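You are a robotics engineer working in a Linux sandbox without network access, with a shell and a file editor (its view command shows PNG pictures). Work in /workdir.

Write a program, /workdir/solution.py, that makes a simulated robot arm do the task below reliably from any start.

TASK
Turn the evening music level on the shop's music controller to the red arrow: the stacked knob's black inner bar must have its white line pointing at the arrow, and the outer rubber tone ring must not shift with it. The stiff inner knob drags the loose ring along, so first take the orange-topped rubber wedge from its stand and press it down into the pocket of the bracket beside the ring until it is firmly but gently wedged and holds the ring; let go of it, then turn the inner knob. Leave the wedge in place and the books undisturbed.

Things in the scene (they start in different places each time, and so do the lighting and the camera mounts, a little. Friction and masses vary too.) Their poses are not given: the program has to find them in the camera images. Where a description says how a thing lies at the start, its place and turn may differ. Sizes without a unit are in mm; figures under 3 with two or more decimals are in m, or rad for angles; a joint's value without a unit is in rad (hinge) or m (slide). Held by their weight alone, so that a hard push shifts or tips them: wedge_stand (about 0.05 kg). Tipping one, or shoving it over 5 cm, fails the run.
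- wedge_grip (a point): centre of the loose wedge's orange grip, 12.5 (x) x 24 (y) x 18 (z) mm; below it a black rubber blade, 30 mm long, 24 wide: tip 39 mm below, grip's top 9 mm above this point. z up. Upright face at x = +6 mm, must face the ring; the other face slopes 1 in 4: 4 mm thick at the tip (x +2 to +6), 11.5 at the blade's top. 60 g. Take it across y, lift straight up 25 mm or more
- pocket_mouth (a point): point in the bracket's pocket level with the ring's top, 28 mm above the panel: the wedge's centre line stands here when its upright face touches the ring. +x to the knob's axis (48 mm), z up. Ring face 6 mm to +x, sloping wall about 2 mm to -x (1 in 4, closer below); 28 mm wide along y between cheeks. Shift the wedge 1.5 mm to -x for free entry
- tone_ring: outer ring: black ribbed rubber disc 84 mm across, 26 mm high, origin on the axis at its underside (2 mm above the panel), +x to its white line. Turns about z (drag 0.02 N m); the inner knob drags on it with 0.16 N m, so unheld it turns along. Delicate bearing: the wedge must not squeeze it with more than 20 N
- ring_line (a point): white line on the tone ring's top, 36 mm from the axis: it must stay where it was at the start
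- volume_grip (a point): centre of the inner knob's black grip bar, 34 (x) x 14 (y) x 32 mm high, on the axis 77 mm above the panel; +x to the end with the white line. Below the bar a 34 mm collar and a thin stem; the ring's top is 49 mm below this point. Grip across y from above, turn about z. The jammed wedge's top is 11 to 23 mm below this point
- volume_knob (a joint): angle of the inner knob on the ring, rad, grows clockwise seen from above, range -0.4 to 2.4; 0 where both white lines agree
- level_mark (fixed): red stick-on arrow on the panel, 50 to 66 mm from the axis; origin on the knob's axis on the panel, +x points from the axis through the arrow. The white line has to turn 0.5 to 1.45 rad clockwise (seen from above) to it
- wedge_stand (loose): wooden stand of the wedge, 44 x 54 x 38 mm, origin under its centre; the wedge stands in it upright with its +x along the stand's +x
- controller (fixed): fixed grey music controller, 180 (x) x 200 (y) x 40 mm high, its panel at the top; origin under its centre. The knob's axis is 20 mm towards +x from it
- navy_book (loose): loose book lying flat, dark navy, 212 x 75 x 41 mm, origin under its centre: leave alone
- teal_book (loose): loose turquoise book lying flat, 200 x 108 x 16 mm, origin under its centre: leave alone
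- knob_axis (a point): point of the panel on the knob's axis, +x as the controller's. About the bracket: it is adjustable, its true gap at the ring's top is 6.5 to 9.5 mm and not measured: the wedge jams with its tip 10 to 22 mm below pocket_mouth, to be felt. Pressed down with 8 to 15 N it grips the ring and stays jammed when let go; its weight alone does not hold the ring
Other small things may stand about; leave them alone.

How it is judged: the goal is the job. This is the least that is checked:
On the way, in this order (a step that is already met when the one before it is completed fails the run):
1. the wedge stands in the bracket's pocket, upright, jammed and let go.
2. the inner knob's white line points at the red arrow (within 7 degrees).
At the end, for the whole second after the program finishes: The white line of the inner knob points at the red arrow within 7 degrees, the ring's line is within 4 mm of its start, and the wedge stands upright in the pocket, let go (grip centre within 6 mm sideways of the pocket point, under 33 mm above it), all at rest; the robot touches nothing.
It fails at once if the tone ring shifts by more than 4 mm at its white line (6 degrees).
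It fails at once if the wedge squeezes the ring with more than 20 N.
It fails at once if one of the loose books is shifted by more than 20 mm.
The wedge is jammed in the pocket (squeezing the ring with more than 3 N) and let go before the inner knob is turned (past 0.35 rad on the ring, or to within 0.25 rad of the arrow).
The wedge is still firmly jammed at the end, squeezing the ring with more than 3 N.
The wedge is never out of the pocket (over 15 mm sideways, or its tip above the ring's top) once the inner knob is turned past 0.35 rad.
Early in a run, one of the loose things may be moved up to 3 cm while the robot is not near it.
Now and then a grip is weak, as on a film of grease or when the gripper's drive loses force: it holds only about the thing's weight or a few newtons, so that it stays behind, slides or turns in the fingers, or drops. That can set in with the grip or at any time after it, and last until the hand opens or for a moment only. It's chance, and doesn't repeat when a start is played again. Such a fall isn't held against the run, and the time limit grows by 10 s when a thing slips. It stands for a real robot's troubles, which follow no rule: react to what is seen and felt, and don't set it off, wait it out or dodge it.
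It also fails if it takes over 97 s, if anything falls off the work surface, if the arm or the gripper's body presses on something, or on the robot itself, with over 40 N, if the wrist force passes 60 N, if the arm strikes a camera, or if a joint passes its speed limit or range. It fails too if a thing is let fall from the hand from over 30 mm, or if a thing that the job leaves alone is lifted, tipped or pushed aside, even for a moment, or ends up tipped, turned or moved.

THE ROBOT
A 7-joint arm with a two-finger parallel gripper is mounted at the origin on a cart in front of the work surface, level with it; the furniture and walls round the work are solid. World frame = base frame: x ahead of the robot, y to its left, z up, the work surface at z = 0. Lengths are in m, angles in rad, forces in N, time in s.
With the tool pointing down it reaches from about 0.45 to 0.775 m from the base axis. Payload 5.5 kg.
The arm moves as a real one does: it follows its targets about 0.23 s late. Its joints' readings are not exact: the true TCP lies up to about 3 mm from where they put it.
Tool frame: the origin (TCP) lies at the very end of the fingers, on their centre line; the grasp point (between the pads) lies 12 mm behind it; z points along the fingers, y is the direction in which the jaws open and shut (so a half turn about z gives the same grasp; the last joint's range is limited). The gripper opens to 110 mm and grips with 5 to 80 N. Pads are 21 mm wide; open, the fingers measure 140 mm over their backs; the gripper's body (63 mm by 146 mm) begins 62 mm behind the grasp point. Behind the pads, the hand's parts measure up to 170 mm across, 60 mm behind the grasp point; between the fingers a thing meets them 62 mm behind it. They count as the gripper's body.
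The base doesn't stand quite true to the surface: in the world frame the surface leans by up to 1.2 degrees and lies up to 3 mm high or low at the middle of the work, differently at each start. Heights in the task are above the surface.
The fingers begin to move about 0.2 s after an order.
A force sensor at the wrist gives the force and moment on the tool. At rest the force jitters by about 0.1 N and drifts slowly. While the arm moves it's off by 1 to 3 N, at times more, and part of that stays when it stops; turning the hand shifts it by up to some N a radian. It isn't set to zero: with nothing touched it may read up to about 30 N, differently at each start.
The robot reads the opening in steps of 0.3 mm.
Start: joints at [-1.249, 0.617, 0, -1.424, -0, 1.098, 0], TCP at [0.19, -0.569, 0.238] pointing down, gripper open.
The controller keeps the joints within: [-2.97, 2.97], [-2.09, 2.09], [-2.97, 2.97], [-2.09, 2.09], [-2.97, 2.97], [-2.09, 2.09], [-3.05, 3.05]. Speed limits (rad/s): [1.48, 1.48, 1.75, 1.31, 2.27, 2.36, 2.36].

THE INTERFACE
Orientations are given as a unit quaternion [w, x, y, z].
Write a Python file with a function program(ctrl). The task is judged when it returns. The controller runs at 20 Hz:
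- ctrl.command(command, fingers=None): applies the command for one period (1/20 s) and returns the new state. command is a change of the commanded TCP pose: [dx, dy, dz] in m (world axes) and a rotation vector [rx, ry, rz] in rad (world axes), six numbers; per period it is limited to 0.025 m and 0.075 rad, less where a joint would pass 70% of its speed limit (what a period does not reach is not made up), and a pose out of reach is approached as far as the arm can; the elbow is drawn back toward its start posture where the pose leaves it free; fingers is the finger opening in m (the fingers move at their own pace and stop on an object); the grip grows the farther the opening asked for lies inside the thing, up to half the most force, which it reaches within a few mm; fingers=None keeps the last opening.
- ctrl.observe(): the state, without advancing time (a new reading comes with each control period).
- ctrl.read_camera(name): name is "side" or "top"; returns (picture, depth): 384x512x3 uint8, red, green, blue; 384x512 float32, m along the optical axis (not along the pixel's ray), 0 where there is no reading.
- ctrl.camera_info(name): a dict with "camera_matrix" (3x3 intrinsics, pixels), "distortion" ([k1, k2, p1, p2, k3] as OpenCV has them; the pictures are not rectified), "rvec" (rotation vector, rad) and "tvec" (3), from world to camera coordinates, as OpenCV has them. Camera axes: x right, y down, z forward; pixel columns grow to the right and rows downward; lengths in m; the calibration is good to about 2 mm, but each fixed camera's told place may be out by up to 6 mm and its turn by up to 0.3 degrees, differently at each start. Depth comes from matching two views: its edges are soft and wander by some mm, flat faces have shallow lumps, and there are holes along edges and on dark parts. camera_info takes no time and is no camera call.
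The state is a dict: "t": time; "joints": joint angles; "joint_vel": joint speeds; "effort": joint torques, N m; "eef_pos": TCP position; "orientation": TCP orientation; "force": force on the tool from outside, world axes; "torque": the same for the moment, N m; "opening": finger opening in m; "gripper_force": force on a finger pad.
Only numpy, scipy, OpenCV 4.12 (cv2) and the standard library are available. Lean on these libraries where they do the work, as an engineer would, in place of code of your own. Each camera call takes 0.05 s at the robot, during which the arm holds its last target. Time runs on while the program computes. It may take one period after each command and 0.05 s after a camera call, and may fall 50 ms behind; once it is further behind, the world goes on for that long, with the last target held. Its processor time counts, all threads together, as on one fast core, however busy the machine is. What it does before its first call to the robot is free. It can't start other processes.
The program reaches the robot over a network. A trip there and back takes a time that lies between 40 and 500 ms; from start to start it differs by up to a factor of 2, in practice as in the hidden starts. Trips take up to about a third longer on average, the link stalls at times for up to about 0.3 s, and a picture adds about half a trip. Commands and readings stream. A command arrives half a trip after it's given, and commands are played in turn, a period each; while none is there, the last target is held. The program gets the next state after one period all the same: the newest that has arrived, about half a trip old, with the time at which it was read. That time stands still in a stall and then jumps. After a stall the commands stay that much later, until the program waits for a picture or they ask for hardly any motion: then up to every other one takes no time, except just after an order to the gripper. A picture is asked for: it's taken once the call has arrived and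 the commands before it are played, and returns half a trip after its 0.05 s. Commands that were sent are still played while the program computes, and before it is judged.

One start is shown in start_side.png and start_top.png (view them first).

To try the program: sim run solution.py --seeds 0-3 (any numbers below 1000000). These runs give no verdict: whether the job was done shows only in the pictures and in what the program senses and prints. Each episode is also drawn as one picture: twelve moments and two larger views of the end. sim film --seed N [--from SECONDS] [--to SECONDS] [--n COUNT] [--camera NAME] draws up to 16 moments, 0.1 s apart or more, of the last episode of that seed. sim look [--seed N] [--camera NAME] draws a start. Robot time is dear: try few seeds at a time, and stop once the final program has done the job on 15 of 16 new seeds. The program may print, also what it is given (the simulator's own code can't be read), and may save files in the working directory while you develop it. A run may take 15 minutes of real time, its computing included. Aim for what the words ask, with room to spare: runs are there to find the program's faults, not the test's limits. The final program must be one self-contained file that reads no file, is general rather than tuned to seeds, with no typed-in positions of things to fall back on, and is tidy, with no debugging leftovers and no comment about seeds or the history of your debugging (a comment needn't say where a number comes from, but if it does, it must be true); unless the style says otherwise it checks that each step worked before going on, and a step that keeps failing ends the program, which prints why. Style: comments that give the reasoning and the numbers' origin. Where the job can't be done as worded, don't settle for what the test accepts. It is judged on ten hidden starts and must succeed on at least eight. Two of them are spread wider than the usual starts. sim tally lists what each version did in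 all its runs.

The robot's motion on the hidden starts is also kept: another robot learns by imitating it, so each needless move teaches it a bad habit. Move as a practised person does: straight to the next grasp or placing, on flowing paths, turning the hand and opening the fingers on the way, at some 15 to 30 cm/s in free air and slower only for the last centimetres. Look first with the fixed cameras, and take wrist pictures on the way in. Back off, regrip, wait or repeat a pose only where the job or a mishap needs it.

View /workdir/start_side.png

View /workdir/start_top.png

```bash
cd /workdir; ls -la; sim --help; sim run --help; sim look --help; sim film --help; nproc; python3 -c "import matplotlib; print(matplotlib.__version__)"; python3 -c "import cv2,scipy;print(cv2.__version__, scipy.__version__)"
```

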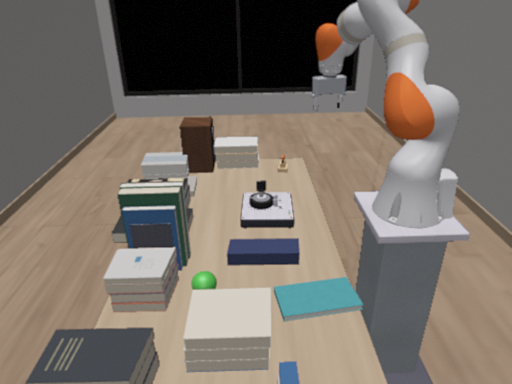

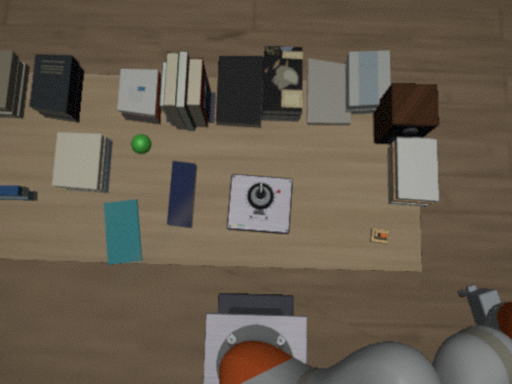

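```text
total 552
drwxr-xr-x  3 agent agent   4096 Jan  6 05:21 .
drwxr-xr-x 23 root  root    4096 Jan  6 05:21 ..
drwxr-xr-x  2 agent agent   4096 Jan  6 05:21 pics
-rw-r--r--  1 agent agent 248776 Jan  1  1970 start_side.png
-rw-r--r--  1 agent agent 300889 Jan  1  1970 start_top.png
usage: sim [-h] {run,look,film,tally} ...

positional arguments:
  {run,look,film,tally}

options:
  -h, --help            show this help message and exit
usage: sim run [-h] [--seeds SEEDS] [--film] program

positional arguments:
  program

options:
  -h, --help     show this help message and exit
  --seeds SEEDS
  --film
usage: sim look [-h] [--seed SEED] [--camera CAMERA]

options:
  -h, --help       show this help message and exit
  --seed SEED
  --camera CAMERA
usage: sim film [-h] [--seed SEED] [--from START] [--to STOP] [--n N]
                [--camera CAMERA]

options:
  -h, --help       show this help message and exit
  --seed SEED
  --from START
  --to STOP
  --n N
  --camera CAMERA
4
4.12.0 1.16.1
Traceback (most recent call last):
  File "<string>", line 1, in <module>
    import matplotlib; print(matplotlib.__version__)
    ^^^^^^^^^^^^^^^^^
ModuleNotFoundError: No module named 'matplotlib'
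```

```bash
cd /workdir; mkdir -p data; cat > grab.py <<'E'
import numpy as np, pickle, time, os
def program(ctrl):
    d={'info':{n:ctrl.camera_info(n) for n in ('side','top')},'s':ctrl.observe(),'side':[],'top':[]}
    for i in range(4):
        for n in ('top','side'):
            d[n].append(ctrl.read_camera(n))
        print(ctrl.observe()['t'])
    k=len(os.listdir('/workdir/data'))
    pickle.dump(d,open('/workdir/data/g%d_%d.pkl'%(k,os.getpid()),'wb'))
    print(k,d['info'],d['s'])
E
sim run grab.py --seeds 0-5; ls data pics
```

```text
seed 0: ran (3.93 s)
  peaks (forces smoothed over 0.04 s; joint_speed as a share of its limit): {'wrist_N': 0.03, 'joint_speed': 0.0}
  printed:
    0.5667
    1.2167
    1.875
    2.5333
    1 {'side': {'camera_matrix': array([[381.04033151,   0.        , 253.56993421],
           [  0.        , 381.04033151, 189.60915888],
           [  0.        ,   0.        ,   1.        ]]), 'distortion': array([-0.02474627,  0.        ,  0.        ,  0.        ,  0.        ]), 'rvec': array([-0.01182127, -2.67432664,  1.63212041]), 'tvec': array([0.53913869, 0.08990534, 1.35632003])}, 'top': {'camera_matrix': array([[453.83073923,   0.        , 258.27384519],
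           [  0.        , 453.83073923, 191.76777729],
           [  0.        ,   0.        ,   1.        ]]), 'distortion': array([-0.03631956,  0.        ,  0.        ,  0.        ,  0.        ]), 'rvec': array([ 2.12271003, -2.11895282,  0.18625115]), 'tvec': array([0.00760856, 0.56535033, 1.37687347])}} {'t': 0.0, 'joints': array([-1.24900261e+00,  6.17298687e-01,  5.14550042e-06, -1.42439854e+00,
           -4.93209099e-08,  1.09829110e+00,  5.08455788e-06]), 'joint_vel': array([-0.00088931, -0.00042337, -0.0008273 ,  0.00037336,  0.00048223,
            0.00212222,  0.00010428]), 'effort': array([-2.00901824e-01, -5.99040699e+01, -5.69741530e-01,  2.48942415e+01,
           -6.55061658e-01, -4.74280435e-02,  3.18283074e-02]), 'eef_pos': array([ 0.18977321, -0.56922866,  0.23751156]), 'orientation': array([ 6.51618687e-04,  5.84692940e-01,  8.11254290e-01, -4.67825627e-04]), 'force': array([  4.63786613,   8.88092641, -14.87344281]), 'torque': array([ 0.30884453, -0.30295314, -0.08607024]), 'gripper_force': 0.0, 'opening': 0.11036599999999999}
seed 1: ran (4.24 s)
  peaks (forces smoothed over 0.04 s; joint_speed as a share of its limit): {'wrist_N': 0.05, 'joint_speed': 0.0}
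  printed:
    0.625
    1.3667
    2.1
    2.8417
    3 {'side': {'camera_matrix': array([[381.04033151,   0.        , 253.56993421],
           [  0.        , 381.04033151, 189.60915888],
           [  0.        ,   0.        ,   1.        ]]), 'distortion': array([-0.02474627,  0.        ,  0.        ,  0.        ,  0.        ]), 'rvec': array([ 0.01540054,  2.67131784, -1.62034693]), 'tvec': array([0.53531773, 0.08756089, 1.38424076])}, 'top': {'camera_matrix': array([[453.83073923,   0.        , 258.27384519],
           [  0.        , 453.83073923, 191.76777729],
           [  0.        ,   0.        ,   1.        ]]), 'distortion': array([-0.03631956,  0.        ,  0.        ,  0.        ,  0.        ]), 'rvec': array([ 2.12890923, -2.16904825,  0.1621178 ]), 'tvec': array([0.00222918, 0.53302965, 1.39117261])}} {'t': 0.0, 'joints': array([-1.24899942e+00,  6.17301672e-01,  5.64059309e-07, -1.42440183e+00,
            8.26556032e-07,  1.09829998e+00, -1.34149159e-06]), 'joint_vel': array([-0.00082672, -0.0001455 ,  0.0009501 ,  0.00050967,  0.00061738,
            0.00057007,  0.00023382]), 'effort': array([ 9.63694673e-01, -6.00873314e+01,  7.65284906e-03,  2.48310402e+01,
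           -5.64431465e-01, -1.24970722e-02,  3.12392986e-02]), 'eef_pos': array([ 0.18977141, -0.56922461,  0.23750859]), 'orientation': array([ 6.44920063e-04,  5.84690721e-01,  8.11255897e-01, -4.64154775e-04]), 'force': array([ 1.31338547, -8.49001214, -3.8359542 ]), 'torque': array([-0.10522392, -0.01474419, -0.01629632]), 'gripper_force': 0.0, 'opening': 0.11036599999999999}
seed 2: ran (3.44 s)
  peaks (forces smoothed over 0.04 s; joint_speed as a share of its limit): {'wrist_N': 0.02, 'joint_speed': 0.0}
  printed:
    0.4667
    1.0
    1.5333
    2.0667
    0 {'side': {'camera_matrix': array([[381.04033151,   0.        , 253.56993421],
           [  0.        , 381.04033151, 189.60915888],
           [  0.        ,   0.        ,   1.        ]]), 'distortion': array([-0.02474627,  0.        ,  0.        ,  0.        ,  0.        ]), 'rvec': array([-0.02905253, -2.68198074,  1.60058421]), 'tvec': array([0.56374804, 0.07183295, 1.36307294])}, 'top': {'camera_matrix': array([[453.83073923,   0.        , 258.27384519],
           [  0.        , 453.83073923, 191.76777729],
           [  0.        ,   0.        ,   1.        ]]), 'distortion': array([-0.03631956,  0.        ,  0.        ,  0.        ,  0.        ]), 'rvec': array([ 2.08355598, -2.14913936,  0.17426381]), 'tvec': array([0.01369686, 0.54886929, 1.4005187 ])}} {'t': 0.0, 'joints': array([-1.24899498e+00,  6.17301722e-01,  2.68106788e-06, -1.42439881e+00,
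           -2.72029372e-06,  1.09830267e+00,  7.42079320e-07]), 'joint_vel': array([ 0.00037266,  0.00022314,  0.0006714 , -0.00070683,  0.00036692,
            0.00028026,  0.0001469 ]), 'effort': array([-4.73838395e-01, -5.98528975e+01, -7.37437637e-01,  2.49168013e+01,
           -6.59890848e-01, -5.00465276e-02, -5.47957836e-03]), 'eef_pos': array([ 0.18977441, -0.56922428,  0.23750963]), 'orientation': array([ 6.44472654e-04,  5.84688410e-01,  8.11257562e-01, -4.65020328e-04]), 'force': array([ -0.34705676,  -3.21584773, -12.77025812]), 'torque': array([-0.01594189,  0.19179945, -0.04889719]), 'gripper_force': 0.0, 'opening': 0.11036599999999999}
seed 3: ran (4.4 s)
  peaks (forces smoothed over 0.04 s; joint_speed as a share of its limit): {'wrist_N': 0.03, 'joint_speed': 0.0}
  printed:
    0.6667
    1.4417
    2.2167
    2.9917
    2 {'side': {'camera_matrix': array([[381.04033151,   0.        , 253.56993421],
           [  0.        , 381.04033151, 189.60915888],
           [  0.        ,   0.        ,   1.        ]]), 'distortion': array([-0.02474627,  0.        ,  0.        ,  0.        ,  0.        ]), 'rvec': array([ 0.03860547, -2.68579784,  1.6095833 ]), 'tvec': array([0.54665521, 0.08462647, 1.3506661 ])}, 'top': {'camera_matrix': array([[453.83073923,   0.        , 258.27384519],
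           [  0.        , 453.83073923, 191.76777729],
           [  0.        ,   0.        ,   1.        ]]), 'distortion': array([-0.03631956,  0.        ,  0.        ,  0.        ,  0.        ]), 'rvec': array([ 2.1047401 , -2.1326618 ,  0.18955242]), 'tvec': array([0.00343097, 0.54412463, 1.38899082])}} {'t': 0.0, 'joints': array([-1.24899822e+00,  6.17301208e-01, -5.48235331e-07, -1.42439920e+00,
            5.25778305e-06,  1.09829828e+00,  1.94218332e-06]), 'joint_vel': array([ 2.10288855e-04,  2.99832745e-04, -3.43286375e-04, -5.35000547e-04,
            1.10378921e-04, -3.74807554e-05, -5.19346698e-05]), 'effort': array([-1.21920819e+00, -6.02684318e+01, -1.11056529e+00,  2.46754122e+01,
           -6.95999439e-01,  1.40275876e-02,  3.84804208e-02]), 'eef_pos': array([ 0.18977312, -0.5692259 ,  0.23750981]), 'orientation': array([ 6.47834144e-04,  5.84692750e-01,  8.11254432e-01, -4.64217235e-04]), 'force': array([4.19901129, 0.00701806, 0.43882025]), 'torque': array([ 0.00185493, -0.05596005, -0.03812812]), 'gripper_force': 0.0, 'opening': 0.11036599999999999}
seed 4: ran (4.52 s)
  peaks (forces smoothed over 0.04 s; joint_speed as a share of its limit): {'wrist_N': 0.03, 'joint_speed': 0.0}
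  printed:
    0.6833
    1.4917
    2.2917
    3.1
    5 {'side': {'camera_matrix': array([[381.04033151,   0.        , 253.56993421],
           [  0.        , 381.04033151, 189.60915888],
           [  0.        ,   0.        ,   1.        ]]), 'distortion': array([-0.02474627,  0.        ,  0.        ,  0.        ,  0.        ]), 'rvec': array([-0.06703987,  2.65771137, -1.64137407]), 'tvec': array([0.55462806, 0.13445438, 1.37078534])}, 'top': {'camera_matrix': array([[453.83073923,   0.        , 258.27384519],
           [  0.        , 453.83073923, 191.76777729],
           [  0.        ,   0.        ,   1.        ]]), 'distortion': array([-0.03631956,  0.        ,  0.        ,  0.        ,  0.        ]), 'rvec': array([ 2.09951343, -2.1666043 ,  0.19686733]), 'tvec': array([0.00753602, 0.57049335, 1.37344704])}} {'t': 0.0, 'joints': array([-1.24899861e+00,  6.17301792e-01,  1.82235318e-06, -1.42439664e+00,
            1.54091580e-06,  1.09829815e+00, -5.33036775e-06]), 'joint_vel': array([-3.71064234e-04, -3.22966447e-04, -4.41016520e-04,  1.02368325e-04,
            3.88558559e-04, -3.75444890e-05, -1.09766473e-04]), 'effort': array([ 7.41471619e-01, -6.02800094e+01, -1.53437492e-01,  2.47357565e+01,
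           -6.12773359e-01,  3.52334950e-02, -1.38348614e-02]), 'eef_pos': array([ 0.18977363, -0.56922695,  0.23751037]), 'orientation': array([ 6.48120022e-04,  5.84688488e-01,  8.11257502e-01, -4.65621021e-04]), 'force': array([-10.47749988,  -0.89806004,  -3.15678834]), 'torque': array([ 0.00176448,  0.3427958 , -0.07334839]), 'gripper_force': 0.0, 'opening': 0.11036599999999999}
seed 5: ran (3.75 s)
  peaks (forces smoothed over 0.04 s; joint_speed as a share of its limit): {'wrist_N': 0.06, 'joint_speed': 0.0}
  printed:
    0.525
    1.1417
    1.75
    2.3667
    4 {'side': {'camera_matrix': array([[381.04033151,   0.        , 253.56993421],
           [  0.        , 381.04033151, 189.60915888],
           [  0.        ,   0.        ,   1.        ]]), 'distortion': array([-0.02474627,  0.        ,  0.        ,  0.        ,  0.        ]), 'rvec': array([-0.05351007, -2.70310901,  1.59983708]), 'tvec': array([0.54147418, 0.05701133, 1.36763719])}, 'top': {'camera_matrix': array([[453.83073923,   0.        , 258.27384519],
           [  0.        , 453.83073923, 191.76777729],
           [  0.        ,   0.        ,   1.        ]]), 'distortion': array([-0.03631956,  0.        ,  0.        ,  0.        ,  0.        ]), 'rvec': array([ 2.09069736, -2.13649022,  0.1882832 ]), 'tvec': array([0.00485129, 0.55626185, 1.3964014 ])}} {'t': 0.0, 'joints': array([-1.24899801e+00,  6.17298306e-01,  9.42068715e-07, -1.42440424e+00,
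            2.23225376e-06,  1.09829394e+00, -6.36018879e-06]), 'joint_vel': array([-0.00040132, -0.00071104,  0.0001718 , -0.00031845,  0.00072181,
           -0.00150546, -0.00061857]), 'effort': array([-2.87577102e-01, -5.97376528e+01, -6.19513916e-01,  2.49379815e+01,
           -6.76306253e-01, -7.34715071e-02,  4.59589385e-02]), 'eef_pos': array([ 0.18977306, -0.56922512,  0.23750975]), 'orientation': array([ 6.48187650e-04,  5.84688246e-01,  8.11257677e-01, -4.65604815e-04]), 'force': array([  2.01849623, -10.44074224,  -2.04645639]), 'torque': array([-0.57312789, -0.17190654,  0.32321742]), 'gripper_force': 0.0, 'opening': 0.11036599999999999}
6 run
data:
g0_881.pkl
g1_879.pkl
g2_880.pkl
g3_878.pkl
g4_918.pkl
g5_915.pkl

pics:
```

```bash
cd /workdir/data; mv g1_* s0.pkl; mv g3_* s1.pkl; mv g0_* s2.pkl; mv g2_* s3.pkl; mv g5_* s4.pkl; mv g4_* s5.pkl; cd ..; cat > v.py <<'E'
import pickle,numpy as np,cv2
rows=[]
for s in range(6):
    d=pickle.load(open(f'data/s{s}.pkl','rb'))
    rows.append(np.hstack([d['top'][0][0],d['side'][0][0]]))
    a=np.array([x[0] for x in d['top']],float); z=np.array([x[1] for x in d['top']])
    print(a.std(0,ddof=1).mean(), np.median(z.std(0,ddof=1)[150:250,150:350]), (z==0).mean())
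cv2.imwrite('pics/a.png',np.vstack([np.hstack(rows[i:i+2]) for i in (0,2,4)])[...,::-1])
E
python3 v.py
```

View /workdir/pics/a.png

```text
2.0040139039666696 0.0030264934 0.03263219197591146
2.0277714465135075 0.0029832413 0.032803853352864586
1.9914205577068111 0.00308892 0.032749176025390625
2.0151773889910567 0.0030346974 0.03249231974283854
2.045907592766572 0.003020838 0.03373845418294271
2.042000244418147 0.0030940433 0.033086140950520836
```

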